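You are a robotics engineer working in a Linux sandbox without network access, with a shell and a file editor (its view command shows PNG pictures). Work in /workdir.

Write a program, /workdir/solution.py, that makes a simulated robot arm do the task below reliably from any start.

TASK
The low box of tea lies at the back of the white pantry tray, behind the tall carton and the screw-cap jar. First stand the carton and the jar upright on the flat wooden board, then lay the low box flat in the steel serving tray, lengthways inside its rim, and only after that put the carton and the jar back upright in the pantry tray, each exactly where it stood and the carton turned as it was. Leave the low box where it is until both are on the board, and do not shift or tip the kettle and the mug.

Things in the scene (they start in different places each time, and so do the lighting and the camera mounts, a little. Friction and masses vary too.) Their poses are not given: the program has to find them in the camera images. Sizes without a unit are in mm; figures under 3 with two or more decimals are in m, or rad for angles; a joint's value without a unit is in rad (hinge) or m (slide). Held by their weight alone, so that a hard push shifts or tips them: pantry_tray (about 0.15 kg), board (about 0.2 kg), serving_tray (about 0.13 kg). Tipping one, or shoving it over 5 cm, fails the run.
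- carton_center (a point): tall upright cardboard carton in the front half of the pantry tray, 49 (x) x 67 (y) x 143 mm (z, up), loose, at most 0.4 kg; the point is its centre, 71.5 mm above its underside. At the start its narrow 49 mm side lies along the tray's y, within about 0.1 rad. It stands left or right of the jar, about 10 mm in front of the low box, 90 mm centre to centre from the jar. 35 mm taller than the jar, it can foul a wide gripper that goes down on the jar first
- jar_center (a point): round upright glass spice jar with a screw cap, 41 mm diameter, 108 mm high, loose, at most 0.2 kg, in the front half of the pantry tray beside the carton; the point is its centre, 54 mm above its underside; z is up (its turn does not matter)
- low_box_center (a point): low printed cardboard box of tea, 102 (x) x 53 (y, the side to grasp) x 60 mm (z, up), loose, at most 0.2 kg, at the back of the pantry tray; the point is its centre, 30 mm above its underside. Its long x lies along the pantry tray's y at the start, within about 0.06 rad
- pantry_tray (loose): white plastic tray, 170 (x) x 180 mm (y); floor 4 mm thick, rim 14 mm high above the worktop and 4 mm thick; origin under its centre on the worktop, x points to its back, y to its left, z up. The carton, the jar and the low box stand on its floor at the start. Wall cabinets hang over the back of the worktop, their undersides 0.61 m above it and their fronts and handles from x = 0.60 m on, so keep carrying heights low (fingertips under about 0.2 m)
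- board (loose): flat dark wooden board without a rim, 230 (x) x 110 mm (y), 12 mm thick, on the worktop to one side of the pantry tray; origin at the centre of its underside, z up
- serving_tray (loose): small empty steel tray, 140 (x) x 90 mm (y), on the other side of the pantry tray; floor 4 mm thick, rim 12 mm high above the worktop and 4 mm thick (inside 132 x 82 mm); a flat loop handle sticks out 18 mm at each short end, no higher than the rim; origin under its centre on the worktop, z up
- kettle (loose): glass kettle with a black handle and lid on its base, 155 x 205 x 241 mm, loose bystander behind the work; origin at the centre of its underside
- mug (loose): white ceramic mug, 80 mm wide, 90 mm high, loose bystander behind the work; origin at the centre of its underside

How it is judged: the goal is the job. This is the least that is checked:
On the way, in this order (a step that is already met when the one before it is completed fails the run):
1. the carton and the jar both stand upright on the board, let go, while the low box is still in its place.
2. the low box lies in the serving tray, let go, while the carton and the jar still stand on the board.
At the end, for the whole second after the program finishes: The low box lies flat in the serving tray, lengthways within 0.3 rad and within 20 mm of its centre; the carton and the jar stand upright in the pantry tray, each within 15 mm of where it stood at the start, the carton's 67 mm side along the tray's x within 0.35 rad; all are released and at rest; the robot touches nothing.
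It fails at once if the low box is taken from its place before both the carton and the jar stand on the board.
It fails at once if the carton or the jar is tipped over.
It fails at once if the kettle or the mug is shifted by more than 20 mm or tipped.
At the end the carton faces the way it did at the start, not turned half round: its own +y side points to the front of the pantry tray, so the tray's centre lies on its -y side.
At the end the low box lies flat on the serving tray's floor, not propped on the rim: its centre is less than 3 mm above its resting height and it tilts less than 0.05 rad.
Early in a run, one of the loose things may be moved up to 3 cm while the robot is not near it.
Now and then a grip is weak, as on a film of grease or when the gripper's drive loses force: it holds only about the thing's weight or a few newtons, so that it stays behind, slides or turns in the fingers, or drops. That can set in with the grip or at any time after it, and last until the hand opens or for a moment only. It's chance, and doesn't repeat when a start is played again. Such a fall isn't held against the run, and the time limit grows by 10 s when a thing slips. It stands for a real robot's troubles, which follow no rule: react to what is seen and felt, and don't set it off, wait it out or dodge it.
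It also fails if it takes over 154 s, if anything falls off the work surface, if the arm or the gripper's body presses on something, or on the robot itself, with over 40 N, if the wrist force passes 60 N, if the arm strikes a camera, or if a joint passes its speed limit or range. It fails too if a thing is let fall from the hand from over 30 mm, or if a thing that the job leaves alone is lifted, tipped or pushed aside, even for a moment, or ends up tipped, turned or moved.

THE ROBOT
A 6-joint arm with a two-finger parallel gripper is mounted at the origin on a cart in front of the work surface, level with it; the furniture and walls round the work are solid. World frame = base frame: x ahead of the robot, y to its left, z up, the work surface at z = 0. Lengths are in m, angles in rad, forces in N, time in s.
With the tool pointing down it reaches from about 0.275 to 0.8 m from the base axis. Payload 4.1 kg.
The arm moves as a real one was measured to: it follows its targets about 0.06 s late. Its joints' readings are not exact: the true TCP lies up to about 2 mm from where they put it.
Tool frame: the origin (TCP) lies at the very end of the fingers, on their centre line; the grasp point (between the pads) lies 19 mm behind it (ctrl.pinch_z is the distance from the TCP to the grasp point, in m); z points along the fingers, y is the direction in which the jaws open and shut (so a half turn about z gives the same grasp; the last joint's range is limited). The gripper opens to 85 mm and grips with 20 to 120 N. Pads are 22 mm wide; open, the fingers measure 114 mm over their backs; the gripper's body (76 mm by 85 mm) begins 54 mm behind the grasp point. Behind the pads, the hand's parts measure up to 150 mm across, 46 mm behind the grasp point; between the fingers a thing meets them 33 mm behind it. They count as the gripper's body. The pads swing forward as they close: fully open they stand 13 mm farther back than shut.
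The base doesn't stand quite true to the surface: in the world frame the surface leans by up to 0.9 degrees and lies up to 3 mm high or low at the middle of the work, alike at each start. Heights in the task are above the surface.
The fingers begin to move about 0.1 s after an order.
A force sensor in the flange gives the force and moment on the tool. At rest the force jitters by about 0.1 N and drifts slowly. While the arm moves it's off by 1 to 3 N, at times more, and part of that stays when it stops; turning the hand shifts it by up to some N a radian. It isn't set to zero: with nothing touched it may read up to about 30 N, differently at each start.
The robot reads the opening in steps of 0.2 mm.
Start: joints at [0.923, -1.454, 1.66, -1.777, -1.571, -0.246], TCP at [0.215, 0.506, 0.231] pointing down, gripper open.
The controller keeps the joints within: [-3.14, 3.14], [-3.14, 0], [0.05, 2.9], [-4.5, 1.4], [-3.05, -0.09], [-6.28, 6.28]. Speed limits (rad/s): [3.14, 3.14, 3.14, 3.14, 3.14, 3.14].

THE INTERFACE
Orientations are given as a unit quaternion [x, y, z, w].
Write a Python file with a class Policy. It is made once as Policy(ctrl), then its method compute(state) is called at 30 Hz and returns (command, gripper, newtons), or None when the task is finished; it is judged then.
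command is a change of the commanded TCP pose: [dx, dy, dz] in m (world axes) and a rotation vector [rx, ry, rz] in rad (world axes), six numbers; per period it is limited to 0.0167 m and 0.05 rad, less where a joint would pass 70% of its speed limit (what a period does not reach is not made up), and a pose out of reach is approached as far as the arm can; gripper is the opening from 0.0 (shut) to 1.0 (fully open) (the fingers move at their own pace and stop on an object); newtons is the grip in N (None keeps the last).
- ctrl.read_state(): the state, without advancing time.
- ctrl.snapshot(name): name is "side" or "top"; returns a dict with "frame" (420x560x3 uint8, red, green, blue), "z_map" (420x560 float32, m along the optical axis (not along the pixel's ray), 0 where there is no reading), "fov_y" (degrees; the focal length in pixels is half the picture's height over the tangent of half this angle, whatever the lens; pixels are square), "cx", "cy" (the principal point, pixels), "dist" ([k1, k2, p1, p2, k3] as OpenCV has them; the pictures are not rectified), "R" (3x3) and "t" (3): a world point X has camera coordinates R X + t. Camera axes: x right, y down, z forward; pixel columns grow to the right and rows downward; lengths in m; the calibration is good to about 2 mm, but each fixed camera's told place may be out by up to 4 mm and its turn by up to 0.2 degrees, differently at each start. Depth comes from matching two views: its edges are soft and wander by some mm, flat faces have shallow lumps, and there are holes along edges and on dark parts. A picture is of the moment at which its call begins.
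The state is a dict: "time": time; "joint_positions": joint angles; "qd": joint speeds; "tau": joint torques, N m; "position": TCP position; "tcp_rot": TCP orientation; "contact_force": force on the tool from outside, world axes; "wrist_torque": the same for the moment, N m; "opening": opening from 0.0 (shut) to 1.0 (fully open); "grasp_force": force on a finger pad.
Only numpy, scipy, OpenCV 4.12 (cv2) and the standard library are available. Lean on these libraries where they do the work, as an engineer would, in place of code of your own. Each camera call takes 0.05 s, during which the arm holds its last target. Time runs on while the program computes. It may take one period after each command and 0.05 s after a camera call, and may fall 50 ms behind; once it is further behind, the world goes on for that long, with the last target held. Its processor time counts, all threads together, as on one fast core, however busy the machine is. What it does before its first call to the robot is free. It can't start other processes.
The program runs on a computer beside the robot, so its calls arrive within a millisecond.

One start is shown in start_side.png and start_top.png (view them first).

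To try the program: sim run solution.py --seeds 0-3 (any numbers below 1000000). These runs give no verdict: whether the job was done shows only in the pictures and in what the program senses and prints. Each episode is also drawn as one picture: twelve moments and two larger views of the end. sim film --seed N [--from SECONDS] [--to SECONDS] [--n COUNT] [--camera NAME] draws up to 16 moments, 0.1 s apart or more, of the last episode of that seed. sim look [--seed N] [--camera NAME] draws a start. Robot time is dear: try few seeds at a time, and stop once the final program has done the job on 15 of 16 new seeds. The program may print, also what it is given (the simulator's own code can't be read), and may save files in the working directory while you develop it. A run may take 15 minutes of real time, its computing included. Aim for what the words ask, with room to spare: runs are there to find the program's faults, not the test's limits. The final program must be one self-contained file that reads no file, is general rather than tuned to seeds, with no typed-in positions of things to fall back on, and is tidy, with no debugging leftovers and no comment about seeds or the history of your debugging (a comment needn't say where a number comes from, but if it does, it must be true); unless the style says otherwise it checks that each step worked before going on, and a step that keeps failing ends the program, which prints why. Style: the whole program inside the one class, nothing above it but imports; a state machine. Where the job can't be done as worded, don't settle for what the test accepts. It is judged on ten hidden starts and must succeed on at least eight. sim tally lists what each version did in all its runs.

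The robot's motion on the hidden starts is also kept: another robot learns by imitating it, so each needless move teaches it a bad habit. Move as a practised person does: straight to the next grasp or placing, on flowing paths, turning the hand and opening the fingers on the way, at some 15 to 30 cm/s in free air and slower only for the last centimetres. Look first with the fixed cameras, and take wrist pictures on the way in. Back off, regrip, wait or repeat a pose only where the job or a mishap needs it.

View /workdir/start_side.png

View /workdir/start_top.png

```bash
cd /workdir; ls -la; sim --help; sim run --help; sim look --help; sim film --help; nproc; python3 -c "import matplotlib; print(matplotlib.__version__)"
```

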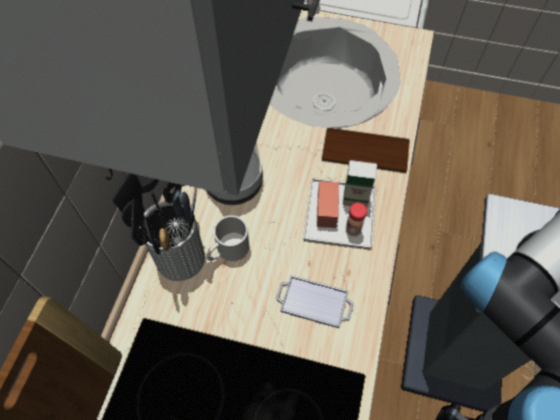

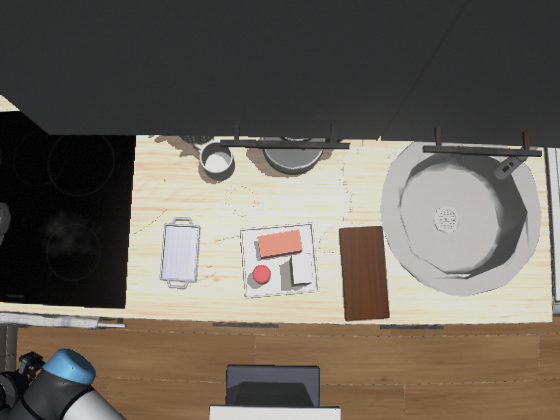

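```text
total 632
drwxr-xr-x  3 agent agent   4096 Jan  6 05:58 .
drwxr-xr-x 23 root  root    4096 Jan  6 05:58 ..
drwxr-xr-x  2 agent agent   4096 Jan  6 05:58 pics
-rw-r--r--  1 agent agent 328683 Jan  1  1970 start_side.png
-rw-r--r--  1 agent agent 302133 Jan  1  1970 start_top.png
usage: sim [-h] {run,look,film,tally} ...

positional arguments:
  {run,look,film,tally}

options:
  -h, --help            show this help message and exit
usage: sim run [-h] [--seeds SEEDS] [--film] program

positional arguments:
  program

options:
  -h, --help     show this help message and exit
  --seeds SEEDS
  --film
usage: sim look [-h] [--seed SEED] [--camera CAMERA]

options:
  -h, --help       show this help message and exit
  --seed SEED
  --camera CAMERA
usage: sim film [-h] [--seed SEED] [--from START] [--to STOP] [--n N]
                [--camera CAMERA]

options:
  -h, --help       show this help message and exit
  --seed SEED
  --from START
  --to STOP
  --n N
  --camera CAMERA
4
Traceback (most recent call last):
  File "<string>", line 1, in <module>
    import matplotlib; print(matplotlib.__version__)
    ^^^^^^^^^^^^^^^^^
ModuleNotFoundError: No module named 'matplotlib'
```

```bash
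cd /workdir; mkdir -p data; cat > probe.py <<'E'
import numpy as np, pickle, os, time
class Policy:
    def __init__(s, ctrl):
        s.c=ctrl
    def compute(s, st):
        d={n:[s.c.snapshot(n) for _ in range(2)] for n in ('top','side')}
        d['state']=st
        k=len(os.listdir('/workdir/data'))
        fn='/workdir/data/%d_%d.pkl'%(k,int(time.time()*1000)%100000)
        pickle.dump(d,open(fn,'wb'))
        print(fn, st, s.c.pinch_z, [a for a in dir(s.c) if a[0]!='_'])
        for n in ('top','side'): print({k:v for k,v in d[n][0].items() if k not in('frame','z_map')})
        return None
E
sim run probe.py --seeds 0-7; ls data pics; python3 -c "import cv2,scipy;print(cv2.__version__,scipy.__version__)"
```

```text
seed 0: ran (1.5 s)
  peaks (forces smoothed over 0.04 s; joint_speed as a share of its limit): {'wrist_N': 0.02, 'joint_speed': 0.0}
  printed:
    /workdir/data/2_4257.pkl {'time': 0.0, 'joint_positions': array([ 0.922884, -1.4535  ,  1.66002 , -1.777296, -1.5708  , -0.246132]), 'qd': array([ 1.73259079e-03, -9.39796063e-04, -2.43887831e-03, -1.32598716e-03,
           -2.12208395e-03,  7.34271486e-05]), 'tau': array([-9.22700169e-02, -2.79498373e+01, -2.26565316e+01, -2.53279132e+00,
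           -1.99337566e-02,  1.01654255e-02]), 'position': array([0.21507653, 0.50617663, 0.23129605]), 'tcp_rot': array([ 8.33983667e-01,  5.51789129e-01, -8.97741151e-06,  5.10625491e-06]), 'contact_force': array([  5.47943638,  10.18408258, -17.03617722]), 'wrist_torque': array([ 0.24867414, -0.31661215, -0.10790775]), 'grasp_force': 0.0, 'opening': 0.9991686182669789} 0.0187 ['MotionError', 'pinch_z', 'read_state', 'snapshot']
    {'fov_y': 40.90756439293455, 'cx': 274.448898242367, 'cy': 207.66651609564317, 'dist': array([-0.20398214,  0.        ,  0.        ,  0.        ,  0.        ]), 'R': array([[ 0.00402364, -0.99998799, -0.0027988 ],
           [-0.98575225, -0.00349568, -0.16816741],
           [ 0.16815561,  0.00343557, -0.98575448]]), 't': array([0.03597515, 0.63897595, 1.27922561])}
    {'fov_y': 42.04303316104698, 'cx': 287.88193672035743, 'cy': 202.26920660503316, 'dist': array([0.07566386, 0.        , 0.        , 0.        , 0.        ]), 'R': array([[-0.97883355, -0.20459391, -0.00512062],
           [-0.17414689,  0.84578829, -0.50429657],
           [ 0.10750697, -0.49273066, -0.86351534]]), 't': array([0.60534887, 0.13736852, 1.34397304])}
seed 1: ran (1.5 s)
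  peaks (forces smoothed over 0.04 s; joint_speed as a share of its limit): {'wrist_N': 0.02, 'joint_speed': 0.0}
  printed:
    /workdir/data/1_3994.pkl {'time': 0.0, 'joint_positions': array([ 0.922908, -1.453488,  1.660008, -1.777308, -1.5708  , -0.246096]), 'qd': array([-0.000118  ,  0.00036474, -0.00204418, -0.00032359,  0.00302754,
            0.00240845]), 'tau': array([-8.67550348e-02, -2.79831864e+01, -2.26439445e+01, -2.52901450e+00,
            8.16936481e-03,  2.36756234e-02]), 'position': array([0.21506942, 0.50618845, 0.23129666]), 'tcp_rot': array([ 8.33986978e-01,  5.51784125e-01, -3.31754804e-06,  3.11462072e-06]), 'contact_force': array([ 1.42060222, -9.95647038, -4.39969153]), 'wrist_torque': array([-0.09535428,  0.04764749, -0.11825283]), 'grasp_force': 0.0, 'opening': 0.9991686182669789} 0.0187 ['MotionError', 'pinch_z', 'read_state', 'snapshot']
    {'fov_y': 40.90756439293455, 'cx': 274.448898242367, 'cy': 207.66651609564317, 'dist': array([-0.20398214,  0.        ,  0.        ,  0.        ,  0.        ]), 'R': array([[-1.91827509e-02, -9.99815994e-01,  3.46806409e-05],
           [-9.89433526e-01,  1.89785641e-02, -1.43739736e-01],
           [ 1.43712629e-01, -2.79163774e-03, -9.89615525e-01]]), 't': array([0.03032821, 0.60832057, 1.29156977])}
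    {'fov_y': 42.04303316104698, 'cx': 287.88193672035743, 'cy': 202.26920660503316, 'dist': array([0.07566386, 0.        , 0.        , 0.        , 0.        ]), 'R': array([[-0.98380041, -0.17925359, -0.00221377],
           [-0.1543716 ,  0.8533891 , -0.497892  ],
           [ 0.09113814, -0.48948461, -0.86723622]]), 't': array([0.60540283, 0.1248486 , 1.37488824])}
seed 2: ran (1.5 s)
  peaks (forces smoothed over 0.04 s; joint_speed as a share of its limit): {'wrist_N': 0.02, 'joint_speed': 0.0}
  printed:
    /workdir/data/3_4284.pkl {'time': 0.0, 'joint_positions': array([ 0.92292 , -1.453488,  1.660008, -1.777296, -1.570812, -0.246084]), 'qd': array([-0.00045172, -0.00130609,  0.00194283,  0.00075333,  0.00173084,
           -0.00189433]), 'tau': array([-9.21786555e-02, -2.80056040e+01, -2.26575254e+01, -2.53329831e+00,
           -1.76261133e-02, -1.83267225e-02]), 'position': array([0.21506398, 0.50618643, 0.23129546]), 'tcp_rot': array([ 8.33986978e-01,  5.51784125e-01, -6.98522561e-06,  1.07663183e-05]), 'contact_force': array([ -0.41278912,  -3.59039193, -14.68590306]), 'wrist_torque': array([ 0.13464603,  0.19674246, -0.0499991 ]), 'grasp_force': 0.0, 'opening': 0.9991686182669789} 0.0187 ['MotionError', 'pinch_z', 'read_state', 'snapshot']
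    {'fov_y': 40.90756439293455, 'cx': 274.448898242367, 'cy': 207.66651609564317, 'dist': array([-0.20398214,  0.        ,  0.        ,  0.        ,  0.        ]), 'R': array([[-0.02879119, -0.99951016, -0.01226832],
           [-0.98624252,  0.03040341, -0.16248486],
           [ 0.16277827,  0.00742141, -0.98663476]]), 't': array([0.04430761, 0.62167301, 1.30816842])}
    {'fov_y': 42.04303316104698, 'cx': 287.88193672035743, 'cy': 202.26920660503316, 'dist': array([0.07566386, 0.        , 0.        , 0.        , 0.        ]), 'R': array([[-0.97896583, -0.20367858, -0.01187216],
           [-0.17238691,  0.85688337, -0.48583294],
           [ 0.10912682, -0.47356725, -0.87397105]]), 't': array([0.63472968, 0.11972376, 1.35569779])}
seed 3: ran (1.5 s)
  peaks (forces smoothed over 0.04 s; joint_speed as a share of its limit): {'wrist_N': 0.02, 'joint_speed': 0.0}
  printed:
    /workdir/data/0_3649.pkl {'time': 0.0, 'joint_positions': array([ 0.922908, -1.4535  ,  1.659996, -1.777296, -1.570776, -0.246096]), 'qd': array([-0.00089244,  0.00123009,  0.00053391,  0.00128604, -0.00041936,
           -0.00126589]), 'tau': array([-1.13464242e-01, -2.80432678e+01, -2.26632549e+01, -2.50476631e+00,
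           -5.62511011e-03, -3.65438938e-03]), 'position': array([0.21506428, 0.50619252, 0.23130766]), 'tcp_rot': array([ 8.33986978e-01,  5.51784125e-01, -1.64164478e-06, -1.01967033e-05]), 'contact_force': array([4.8822477 , 0.15376529, 0.79462169]), 'wrist_torque': array([-0.00293934, -0.0646864 , -0.02432386]), 'grasp_force': 0.0, 'opening': 0.9991686182669789} 0.0187 ['MotionError', 'pinch_z', 'read_state', 'snapshot']
    {'fov_y': 40.90756439293455, 'cx': 274.448898242367, 'cy': 207.66651609564317, 'dist': array([-0.20398214,  0.        ,  0.        ,  0.        ,  0.        ]), 'R': array([[-0.01246859, -0.99986233, -0.0109481 ],
           [-0.98846809,  0.01397751, -0.15078284],
           [ 0.1509151 ,  0.0089418 , -0.98850629]]), 't': array([0.03553743, 0.62112057, 1.30852862])}
    {'fov_y': 42.04303316104698, 'cx': 287.88193672035743, 'cy': 202.26920660503316, 'dist': array([0.07566386, 0.        , 0.        , 0.        , 0.        ]), 'R': array([[-0.96333732, -0.26785511,  0.01532494],
           [-0.24152834,  0.84094959, -0.48421881],
           [ 0.11681298, -0.47016745, -0.87481272]]), 't': array([0.61349255, 0.15816506, 1.34857578])}
seed 4: ran (1.5 s)
  peaks (forces smoothed over 0.04 s; joint_speed as a share of its limit): {'wrist_N': 0.02, 'joint_speed': 0.0}
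  printed:
    /workdir/data/5_17344.pkl {'time': 0.0, 'joint_positions': array([ 0.922908, -1.453488,  1.660008, -1.777284, -1.5708  , -0.246096]), 'qd': array([ 0.0001019 ,  0.0005267 , -0.00052014, -0.00140674, -0.00112585,
            0.00071   ]), 'tau': array([-9.66138722e-02, -2.80253364e+01, -2.26633688e+01, -2.52321301e+00,
           -4.03701090e-02, -1.39241841e-02]), 'position': array([0.21506546, 0.50618321, 0.23129426]), 'tcp_rot': array([ 8.33986978e-01,  5.51784125e-01, -1.46369686e-05,  7.09842774e-06]), 'contact_force': array([-12.34745952,  -1.19045234,  -3.64425351]), 'wrist_torque': array([ 0.00721676,  0.38128004, -0.12802084]), 'grasp_force': 0.0, 'opening': 0.9991686182669789} 0.0187 ['MotionError', 'pinch_z', 'read_state', 'snapshot']
    {'fov_y': 40.90756439293455, 'cx': 274.448898242367, 'cy': 207.66651609564317, 'dist': array([-0.20398214,  0.        ,  0.        ,  0.        ,  0.        ]), 'R': array([[-0.03125436, -0.9995106 , -0.00131445],
           [-0.98497057,  0.03102316, -0.16991334],
           [ 0.16987096, -0.00401583, -0.98545813]]), 't': array([0.035759  , 0.64329362, 1.27220434])}
    {'fov_y': 42.04303316104698, 'cx': 287.88193672035743, 'cy': 202.26920660503316, 'dist': array([0.07566386, 0.        , 0.        , 0.        , 0.        ]), 'R': array([[-0.96744123, -0.25263286,  0.01530029],
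           [-0.22529672,  0.83206163, -0.50686767],
           [ 0.11532064, -0.49381179, -0.86188808]]), 't': array([0.61487855, 0.18143498, 1.36194733])}
seed 5: ran (1.5 s)
  peaks (forces smoothed over 0.04 s; joint_speed as a share of its limit): {'wrist_N': 0.02, 'joint_speed': 0.0}
  printed:
    /workdir/data/4_17232.pkl {'time': 0.0, 'joint_positions': array([ 0.922908, -1.453512,  1.660008, -1.77732 , -1.570788, -0.24612 ]), 'qd': array([ 1.12155737e-03,  2.71730434e-03, -1.06362838e-03, -2.60073463e-03,
            9.34082399e-04,  3.13507710e-05]), 'tau': array([-9.40982988e-02, -2.80719476e+01, -2.26888417e+01, -2.51149127e+00,
           -4.71958789e-02,  1.18327772e-02]), 'position': array([0.2150678 , 0.50619173, 0.23131066]), 'tcp_rot': array([ 8.33980356e-01,  5.51794133e-01,  1.16697815e-05, -8.52066005e-06]), 'contact_force': array([  2.18593775, -11.9259363 ,  -2.38413876]), 'wrist_torque': array([-0.72565771, -0.23410258,  0.49147445]), 'grasp_force': 0.0, 'opening': 0.9991686182669789} 0.0187 ['MotionError', 'pinch_z', 'read_state', 'snapshot']
    {'fov_y': 40.90756439293455, 'cx': 274.448898242367, 'cy': 207.66651609564317, 'dist': array([-0.20398214,  0.        ,  0.        ,  0.        ,  0.        ]), 'R': array([[-0.01831022, -0.99982267, -0.00440096],
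           [-0.98441069,  0.01879774, -0.17487778],
           [ 0.17492949,  0.0011303 , -0.98458031]]), 't': array([0.03459879, 0.62951509, 1.30239534])}
    {'fov_y': 42.04303316104698, 'cx': 287.88193672035743, 'cy': 202.26920660503316, 'dist': array([0.07566386, 0.        , 0.        , 0.        , 0.        ]), 'R': array([[-0.9856558 , -0.16852641, -0.00902782],
           [-0.14379703,  0.86661735, -0.47780413],
           [ 0.08834628, -0.46965224, -0.87842001]]), 't': array([0.61765844, 0.08852058, 1.35774091])}
seed 6: ran (1.5 s)
  peaks (forces smoothed over 0.04 s; joint_speed as a share of its limit): {'wrist_N': 0.02, 'joint_speed': 0.0}
  printed:
    /workdir/data/6_17439.pkl {'time': 0.0, 'joint_positions': array([ 0.922884, -1.453512,  1.660008, -1.777308, -1.570812, -0.246084]), 'qd': array([-0.00105232,  0.00220026,  0.0004382 , -0.00161804, -0.00074803,
            0.00090965]), 'tau': array([-1.04522062e-01, -2.80280206e+01, -2.26592081e+01, -2.49938020e+00,
            6.71307632e-03,  1.13647728e-02]), 'position': array([0.2150832 , 0.50618   , 0.23130946]), 'tcp_rot': array([8.33996910e-01, 5.51769113e-01, 9.99374728e-06, 4.79058394e-06]), 'contact_force': array([-5.17263604, 13.66272518,  1.49218878]), 'wrist_torque': array([0.35565589, 0.11522383, 0.08443851]), 'grasp_force': 0.0, 'opening': 0.9991686182669789} 0.0187 ['MotionError', 'pinch_z', 'read_state', 'snapshot']
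    {'fov_y': 40.90756439293455, 'cx': 274.448898242367, 'cy': 207.66651609564317, 'dist': array([-0.20398214,  0.        ,  0.        ,  0.        ,  0.        ]), 'R': array([[ 0.02284556, -0.9997119 , -0.00736173],
           [-0.98695933, -0.02137928, -0.15954372],
           [ 0.15934037,  0.01091059, -0.98716341]]), 't': array([0.00314849, 0.61805119, 1.31008359])}
    {'fov_y': 42.04303316104698, 'cx': 287.88193672035743, 'cy': 202.26920660503316, 'dist': array([0.07566386, 0.        , 0.        , 0.        , 0.        ]), 'R': array([[-9.73119160e-01, -2.30301549e-01,  5.44979278e-04],
           [-2.02837240e-01,  8.55945617e-01, -4.75619759e-01],
           [ 1.09069495e-01, -4.62945242e-01, -8.79650810e-01]]), 't': array([0.61488364, 0.12629304, 1.35938096])}
seed 7: ran (1.5 s)
  peaks (forces smoothed over 0.04 s; joint_speed as a share of its limit): {'wrist_N': 0.02, 'joint_speed': 0.0}
  printed:
    /workdir/data/7_19892.pkl {'time': 0.0, 'joint_positions': array([ 0.922896, -1.453488,  1.659996, -1.77732 , -1.5708  , -0.246108]), 'qd': array([-6.72760716e-04, -5.91240169e-06,  3.82445102e-04,  2.87913068e-05,
            2.32830879e-03, -1.47346774e-03]), 'tau': array([ -0.09727424, -27.99934726, -22.6798214 ,  -2.47512649,
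            -0.03711299,  -0.03537506]), 'position': array([0.21508004, 0.50619187, 0.23130366]), 'tcp_rot': array([ 8.33986978e-01,  5.51784125e-01,  8.00188294e-06, -8.69090275e-07]), 'contact_force': array([ 2.89316137, -9.574864  ,  1.01891678]), 'wrist_torque': array([-0.19565379, -0.06663619, -0.00787905]), 'grasp_force': 0.0, 'opening': 0.9991686182669789} 0.0187 ['MotionError', 'pinch_z', 'read_state', 'snapshot']
    {'fov_y': 40.90756439293455, 'cx': 274.448898242367, 'cy': 207.66651609564317, 'dist': array([-0.20398214,  0.        ,  0.        ,  0.        ,  0.        ]), 'R': array([[-0.01641636, -0.99966814,  0.01985245],
           [-0.9886141 ,  0.0132582 , -0.14988792],
           [ 0.14957497, -0.02208703, -0.98850366]]), 't': array([0.01221175, 0.61759963, 1.28428266])}
    {'fov_y': 42.04303316104698, 'cx': 287.88193672035743, 'cy': 202.26920660503316, 'dist': array([0.07566386, 0.        , 0.        , 0.        , 0.        ]), 'R': array([[-0.96895802, -0.24691489,  0.01238489],
           [-0.22064845,  0.84111321, -0.49380444],
           [ 0.11151057, -0.48120848, -0.86948479]]), 't': array([0.60478014, 0.16342002, 1.32565181])}
8 run
data:
0_3649.pkl
1_3994.pkl
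2_4257.pkl
3_4284.pkl
4_17232.pkl
5_17344.pkl
6_17439.pkl
7_19892.pkl

pics:
4.12.0 1.16.1
```

```bash
cd /workdir/data; mv 2_* s0.pkl; mv 1_* s1.pkl; mv 3_* s2.pkl; mv 0_* s3.pkl; mv 5_* s4.pkl; mv 4_* s5.pkl; mv 6_* s6.pkl; mv 7_* s7.pkl; cd ..
cat > lib.py <<'E'
import numpy as np, cv2, pickle
def load(i): return pickle.load(open(f'/workdir/data/s{i}.pkl','rb'))
def K(s):
    f=210/np.tan(np.radians(s['fov_y'])/2); return np.array([[f,0,s['cx']],[0,f,s['cy']],[0,0,1]])
def cloud(s):
    u,v=np.meshgrid(np.arange(560.),np.arange(420.))
    r=cv2.undistortPointsIter(np.stack([u,v],-1).reshape(-1,1,2),K(s),s['dist'],None,None,(3,20,1e-6)).reshape(420,560,2)
    r=np.dstack([r,np.ones((420,560))])
    P=(r*s['z_map'][...,None]-s['t'])@s['R']; P[s['z_map']==0]=np.nan; return P
def ortho(s,z,x0=.3,x1=.8,y0=-.45,y1=.45,res=.001,img=None):
    X,Y=np.meshgrid(np.arange(x1,x0,-res),np.arange(y1,y0,-res),indexing='ij')
    P=np.stack([X,Y,np.full_like(X,z)],-1)
    uv=cv2.projectPoints(P.reshape(-1,3),cv2.Rodrigues(s['R'])[0],s['t'],K(s),s['dist'])[0].reshape(*X.shape,2).astype('f4')
    return cv2.remap(s['frame'] if img is None else img,uv,None,cv2.INTER_CUBIC)
E
cat > v.py <<'E'
from lib import *
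for cam,box in (('top',(130,340,130,420)),('side',(100,350,220,440))):
  for g in (0,1):
    rows=[]
    for i in range(4*g,4*g+4):
        s=load(i)[cam][0];P=cloud(s);a,b,c,d=box
        print(cam,-s['R'].T@s['t'])
        h=P[a:b,c:d,2]; hm=cv2.applyColorMap(np.uint8(np.clip((np.nan_to_num(h)+.01)/.035,0,1)*255),cv2.COLORMAP_TURBO); hm[np.isnan(h)]=0
        rows.append(cv2.resize(np.hstack([s['frame'][a:b,c:d,::-1],hm]),None,fx=1.7,fy=1.7,interpolation=cv2.INTER_CUBIC))
    cv2.imwrite(f'pics/{cam}{g}.png',np.vstack([np.hstack(rows[:2]),np.hstack(rows[2:])]))
E
python3 v.py
```

View /workdir/pics/top0.png

View /workdir/pics/top1.png

View /workdir/pics/side0.png

```text
top [0.41461827 0.0338135  1.36855799]
top [0.41685966 0.02238318 1.36559628]
top [0.40145463 0.01567648 1.39224048]
top [0.41692424 0.01515022 1.38753215]
top [0.41863233 0.02089346 1.36305528]
top [0.39250754 0.0212871  1.39255328]
top [0.40117027 0.00206729 1.39189596]
top [0.41867163 0.03238542 1.36184641]
side [0.4719716  0.66988273 1.23291558]
side [0.48956388 0.67496283 1.25585422]
side [0.49407449 0.6687056  1.25054198]
side [0.47167045 0.66537471 1.24693601]
side [0.47867493 0.67691909 1.25640188]
side [0.50157626 0.66504435 1.24053839]
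side [0.47570499 0.66282763 1.25551293]
side [0.47424075 0.64978937 1.22584148]
```

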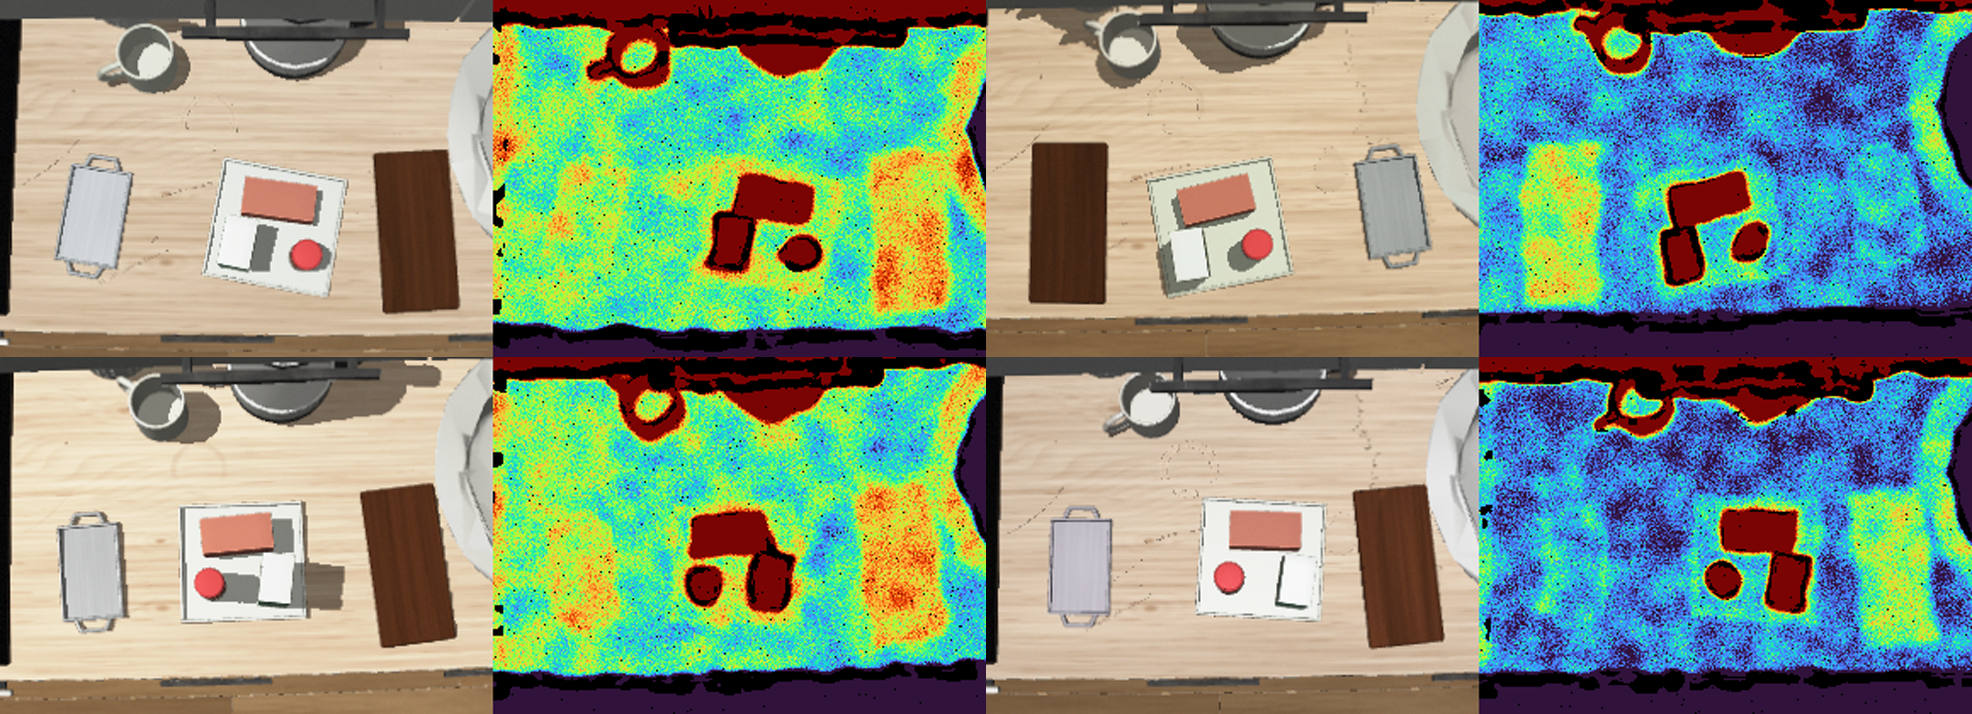

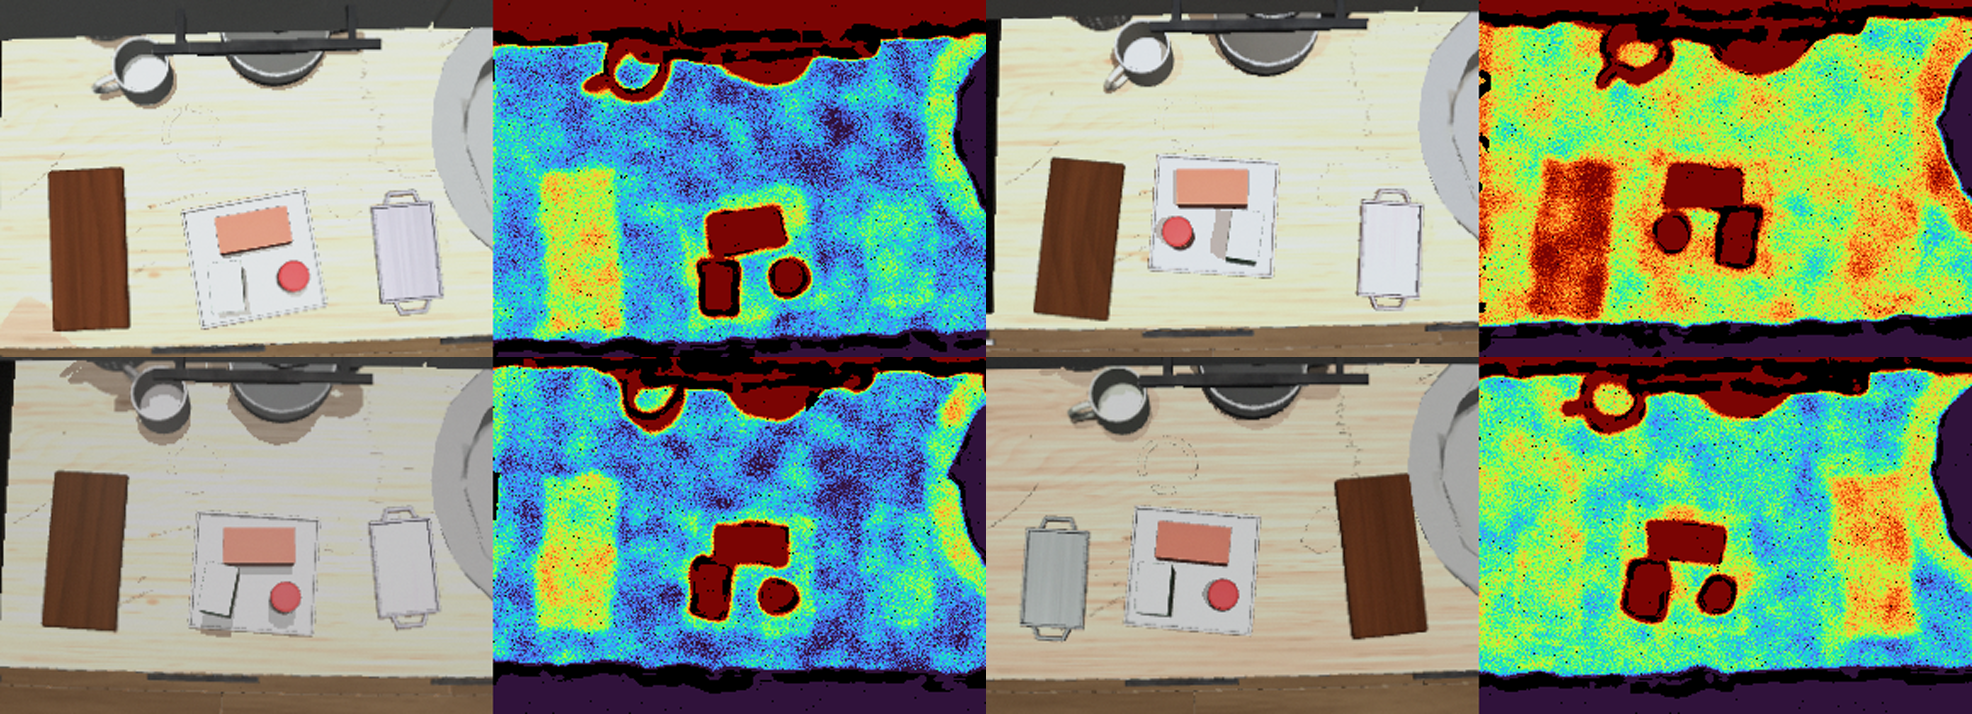

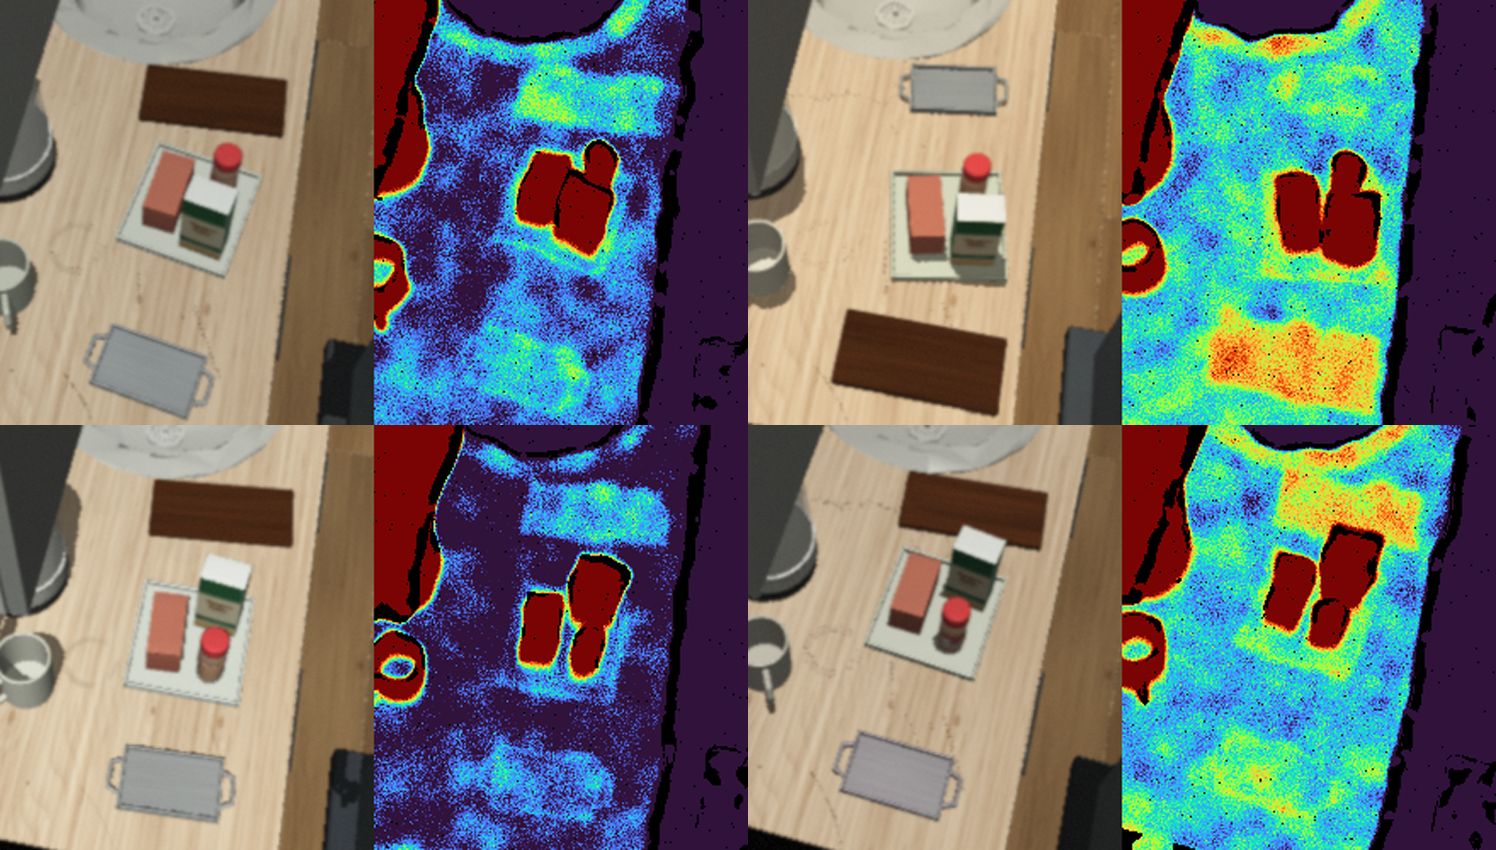

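```bash
cd /workdir; cat > v.py <<'E'
from lib import *
for cam in('top','side'):
  t=[]
  for i in range(8):
    d=load(i); s=d[cam][0];P=cloud(s)
    m=(P[...,0]>.35)&(P[...,0]<.72)&(abs(P[...,1])<.35)&(abs(P[...,2])<.03)
    Q=P[m];w=np.ones(len(Q),bool);A=np.c_[Q[:,0]-.5,Q[:,1],np.ones(len(Q))]
    for _ in range(6):
        c=np.linalg.lstsq(A[w],Q[w,2],rcond=None)[0];r=Q[:,2]-A@c;w=abs(r)<.006
    dz=(s['z_map']-d[cam][1]['z_map']);dz[abs(dz)>.05]=0
    print(cam,i,c.round(4),r[w].std().round(4),dz[m].std(),cv2.blur(dz,(7,7))[m].std(),(s['frame'].astype(int)-d[cam][1]['frame'])[m].std())
    t.append(ortho(s,.147,.33,.57,-.1,.14,.0005)[:480,:480,::-1])
  cv2.imwrite(f'pics/{cam}0.png',np.vstack([np.hstack(t[:4]),np.hstack(t[4:])]))
E
python3 v.py
```

View /workdir/pics/top0.png

View /workdir/pics/side0.png

```text
top 0 [-0.004   0.0028  0.0047] 0.0031 0.0048552705 0.0021506948 1.200903876714341
top 1 [-0.0086  0.0065 -0.0027] 0.0031 0.004923744 0.002208227 1.2544808156066207
top 2 [0.0025 0.0049 0.0042] 0.0031 0.004911864 0.002169685 1.1170071365088434
top 3 [-0.0042 -0.0024 -0.0035] 0.0031 0.0047052247 0.0019059633 1.180865371767727
top 4 [-0.0107  0.0023 -0.0015] 0.003 0.0047702114 0.0021380922 1.0600238535805528
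top 5 [-0.0078  0.0029  0.0099] 0.0031 0.0048937197 0.0021609447 1.100691025430349
top 6 [-0.0007  0.0012 -0.003 ] 0.0031 0.0048364233 0.0019955973 1.2556353112158651
top 7 [0.002 0.008 0.003] 0.003 0.0047949017 0.0020980774 1.2868576912663723
side 0 [-0.0096  0.0037 -0.0057] 0.0031 0.0051033315 0.002515722 1.514431728337263
side 1 [-0.0056  0.004   0.0016] 0.003 0.005173301 0.002407526 1.4638842396736504
side 2 [-0.0039  0.0067 -0.0106] 0.0031 0.005155362 0.0025218844 1.4076546393013432
side 3 [-0.0011  0.0001  0.0003] 0.003 0.0049843523 0.0021962195 1.4772921731278774
side 4 [-0.013   0.0069 -0.0065] 0.0031 0.005173462 0.002320763 1.4848597215636226
side 5 [-0.006   0.0069  0.0012] 0.0031 0.005153816 0.0024523288 1.3668910241707324
side 6 [-0.0021  0.0059  0.0016] 0.003 0.005016756 0.0022388916 1.4490479002070165
side 7 [-0.0057  0.0046  0.0029] 0.003 0.004967918 0.0023613719 1.2713097394080097
```

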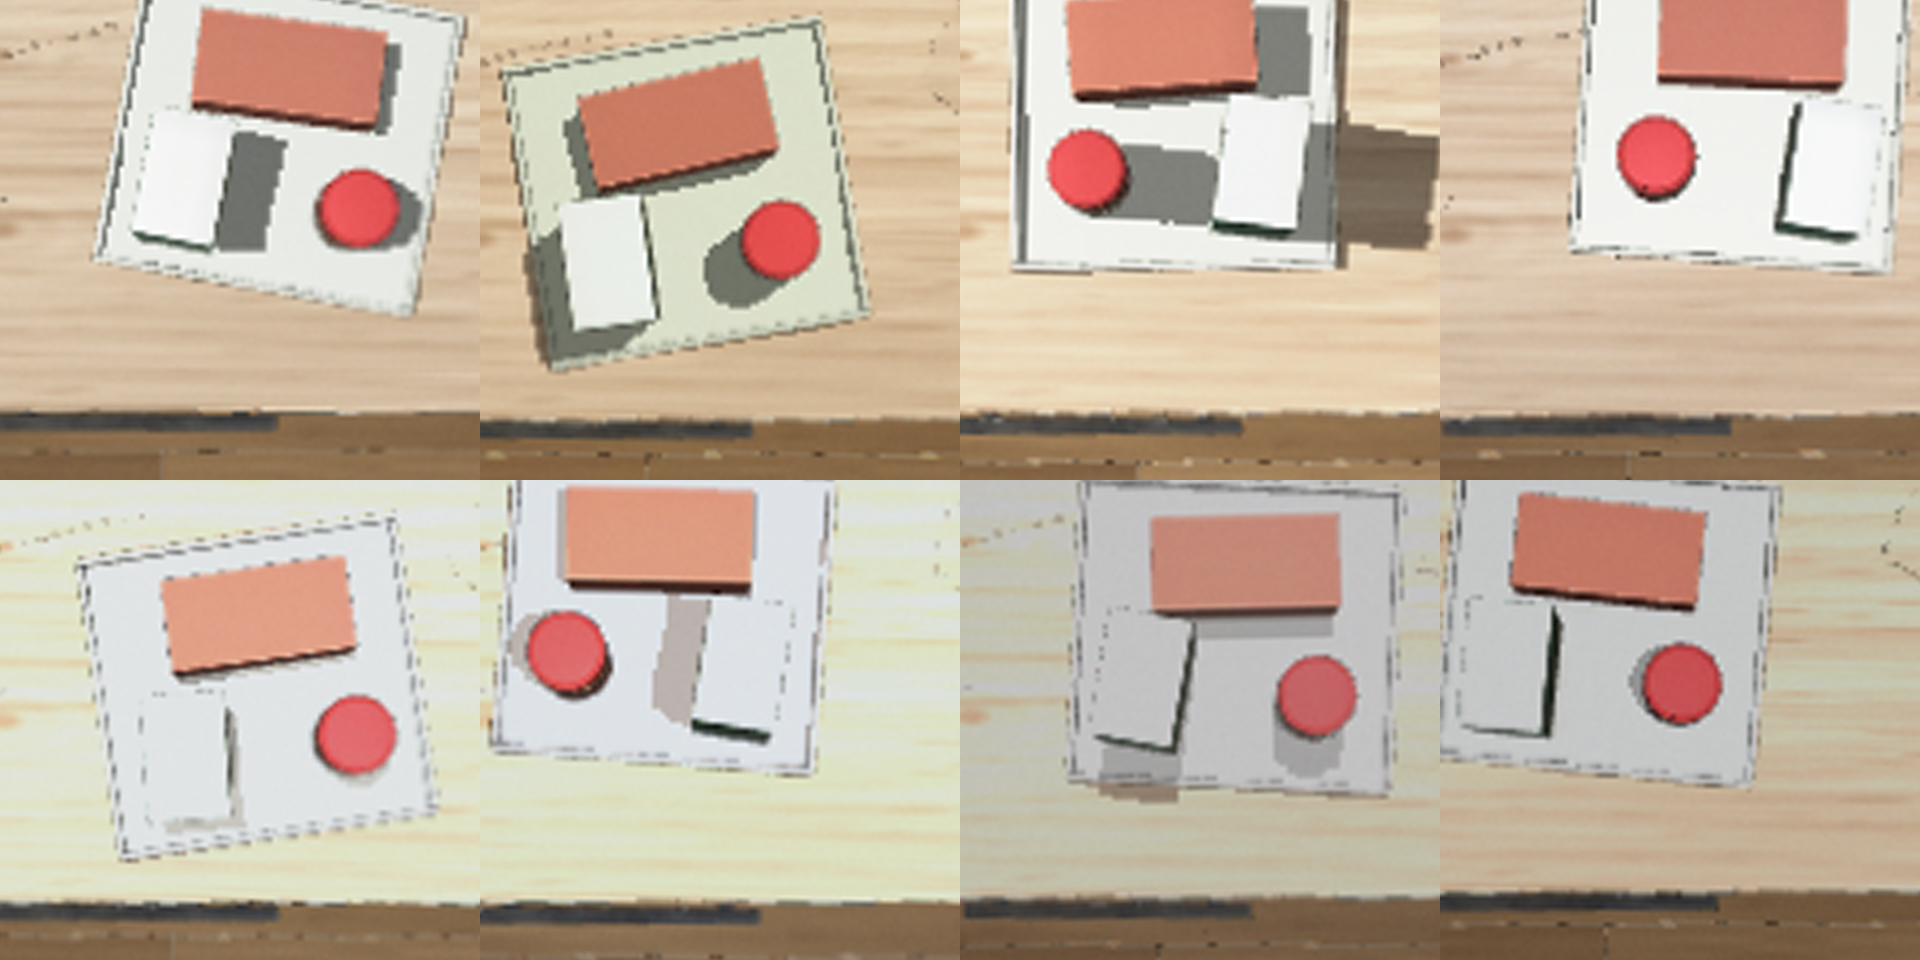

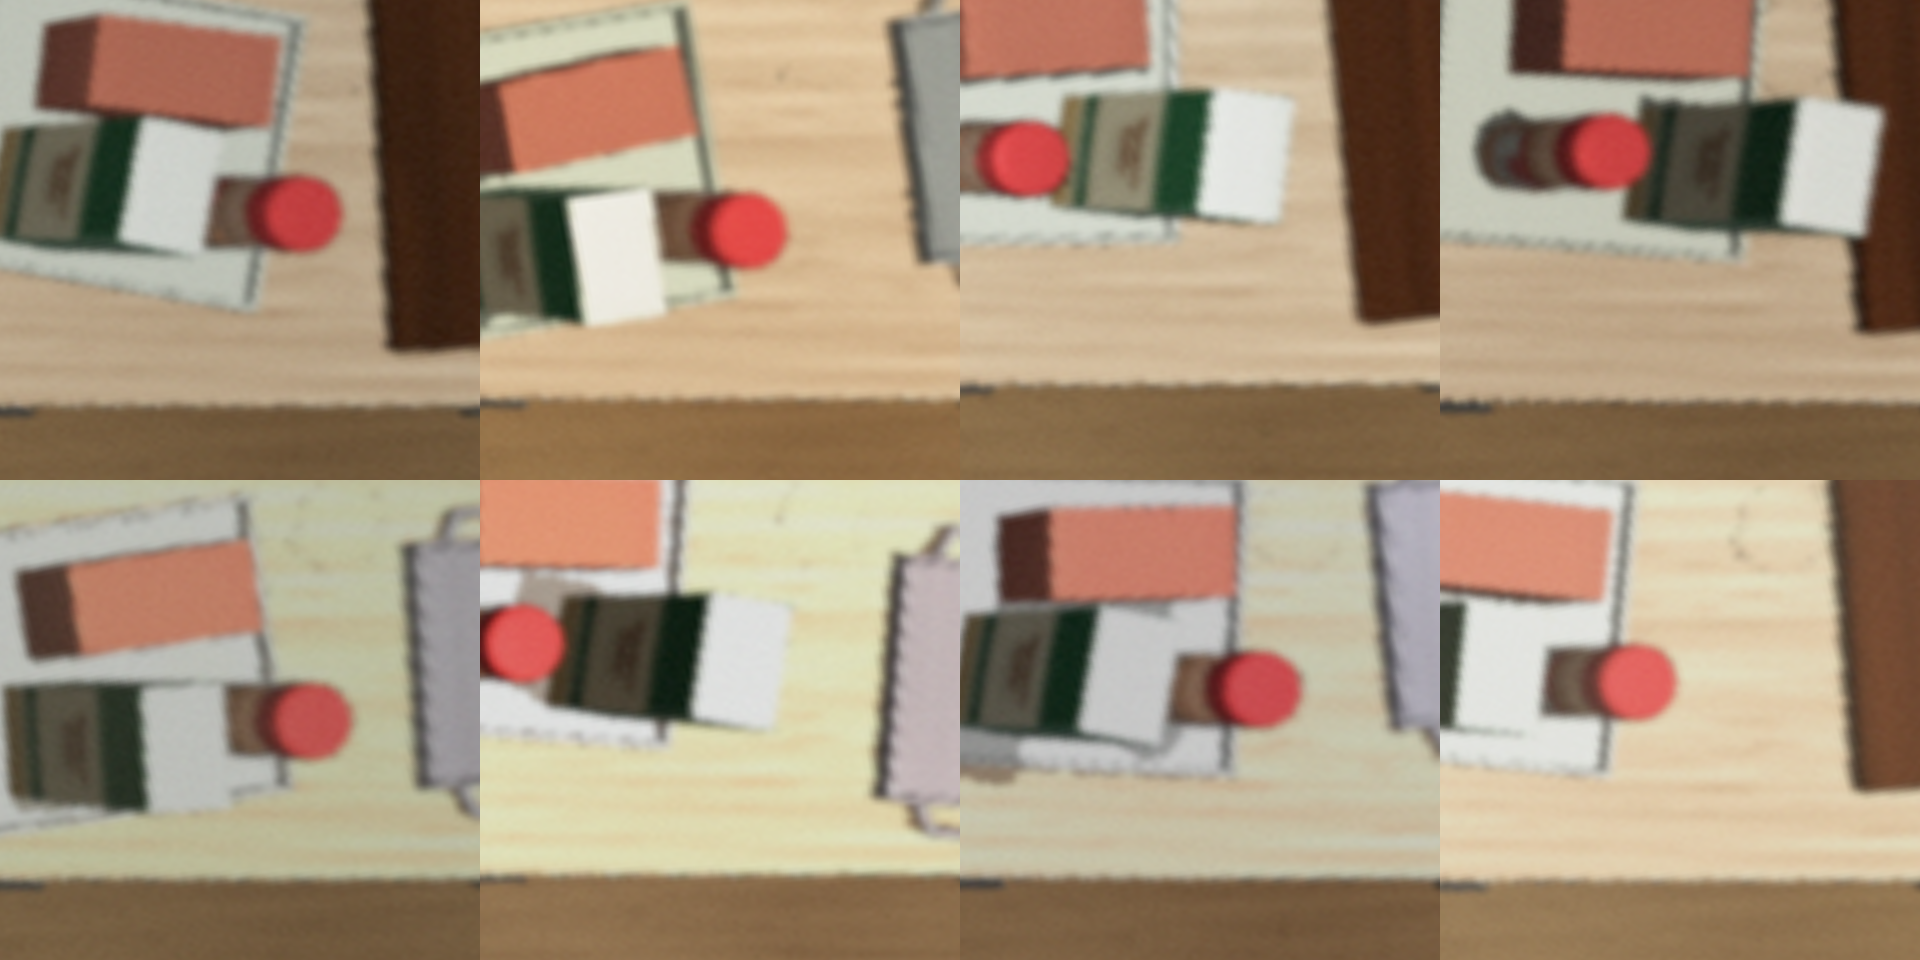

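```bash
cd /workdir; mkdir -p idle; cat > probe.py <<'E'
import numpy as np, pickle, os, time
class Policy:
    def __init__(s, ctrl):
        s.c=ctrl; s.d={'top':[],'side':[],'t':[]}; s.n=0
    def compute(s, st):
        if st['time']>=s.n*.5:
            s.n+=1; s.d['t'].append(st['time']); s.d['top'].append(s.c.snapshot('top'))
            if s.n<4: s.d['side'].append(s.c.snapshot('side'))
        if st['time']>9:
            fn='/workdir/idle/%d.pkl'%(abs(s.d['top'][0]['t'][0])*1e7); pickle.dump(s.d,open(fn,'wb')); print(fn); return None
        return np.zeros(6),1.,None
E
sim run probe.py --seeds 8-15 > out.txt; i=8; for f in $(grep -o '/workdir/idle/.*pkl' out.txt); do mv $f data/s$i.pkl; i=$((i+1)); done; head -8 out.txt
cat > v.py <<'E'
from lib import *
t=[]
for i in range(8,16):
    d=load(i);F=[s['frame'].astype(int) for s in d['top']]
    print(i,[int((abs(a-b).max(2)>40).sum()) for a,b in zip(F,F[1:])])
    t.append(np.hstack([F[0][130:340,130:420,::-1],abs(F[0]-F[-1])[130:340,130:420]*2]).clip(0,255).astype('u1'))
cv2.imwrite('pics/a.png',cv2.resize(np.hstack([np.vstack(t[:4]),np.vstack(t[4:])]),None,fx=1.5,fy=1.5))
E
python3 v.py
```

View /workdir/pics/a.png

```text
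seed 8: ran (10.37 s)
  peaks (forces smoothed over 0.04 s; joint_speed as a share of its limit): {'wrist_N': 0.02, 'joint_speed': 0.0}
  printed:
    /workdir/idle/337957.pkl
seed 9: ran (10.37 s)
  peaks (forces smoothed over 0.04 s; joint_speed as a share of its limit): {'wrist_N': 0.02, 'joint_speed': 0.0}
  printed:
    /workdir/idle/349827.pkl
8 [1, 1, 0, 0, 0, 0, 0, 1, 1, 0, 0, 1, 0, 1, 0, 0, 0, 0]
9 [0, 0, 0, 0, 1, 0, 1, 0, 0, 0, 0, 0, 0, 0, 0, 0, 0, 0]
10 [0, 1, 1, 0, 0, 1, 0, 0, 0, 0, 0, 0, 0, 0, 0, 0, 0, 0]
11 [0, 0, 0, 0, 0, 0, 0, 0, 0, 0, 0, 0, 0, 0, 0, 0, 0, 0]
12 [0, 0, 0, 0, 0, 0, 0, 0, 0, 0, 0, 0, 0, 0, 0, 0, 0, 0]
13 [0, 0, 0, 0, 0, 0, 0, 0, 0, 0, 0, 0, 0, 0, 0, 0, 0, 0]
14 [0, 0, 0, 1, 0, 0, 0, 0, 0, 0, 0, 0, 0, 0, 0, 0, 0, 0]
15 [0, 0, 0, 0, 0, 0, 0, 0, 0, 0, 0, 0, 0, 0, 0, 0, 0, 0]
```

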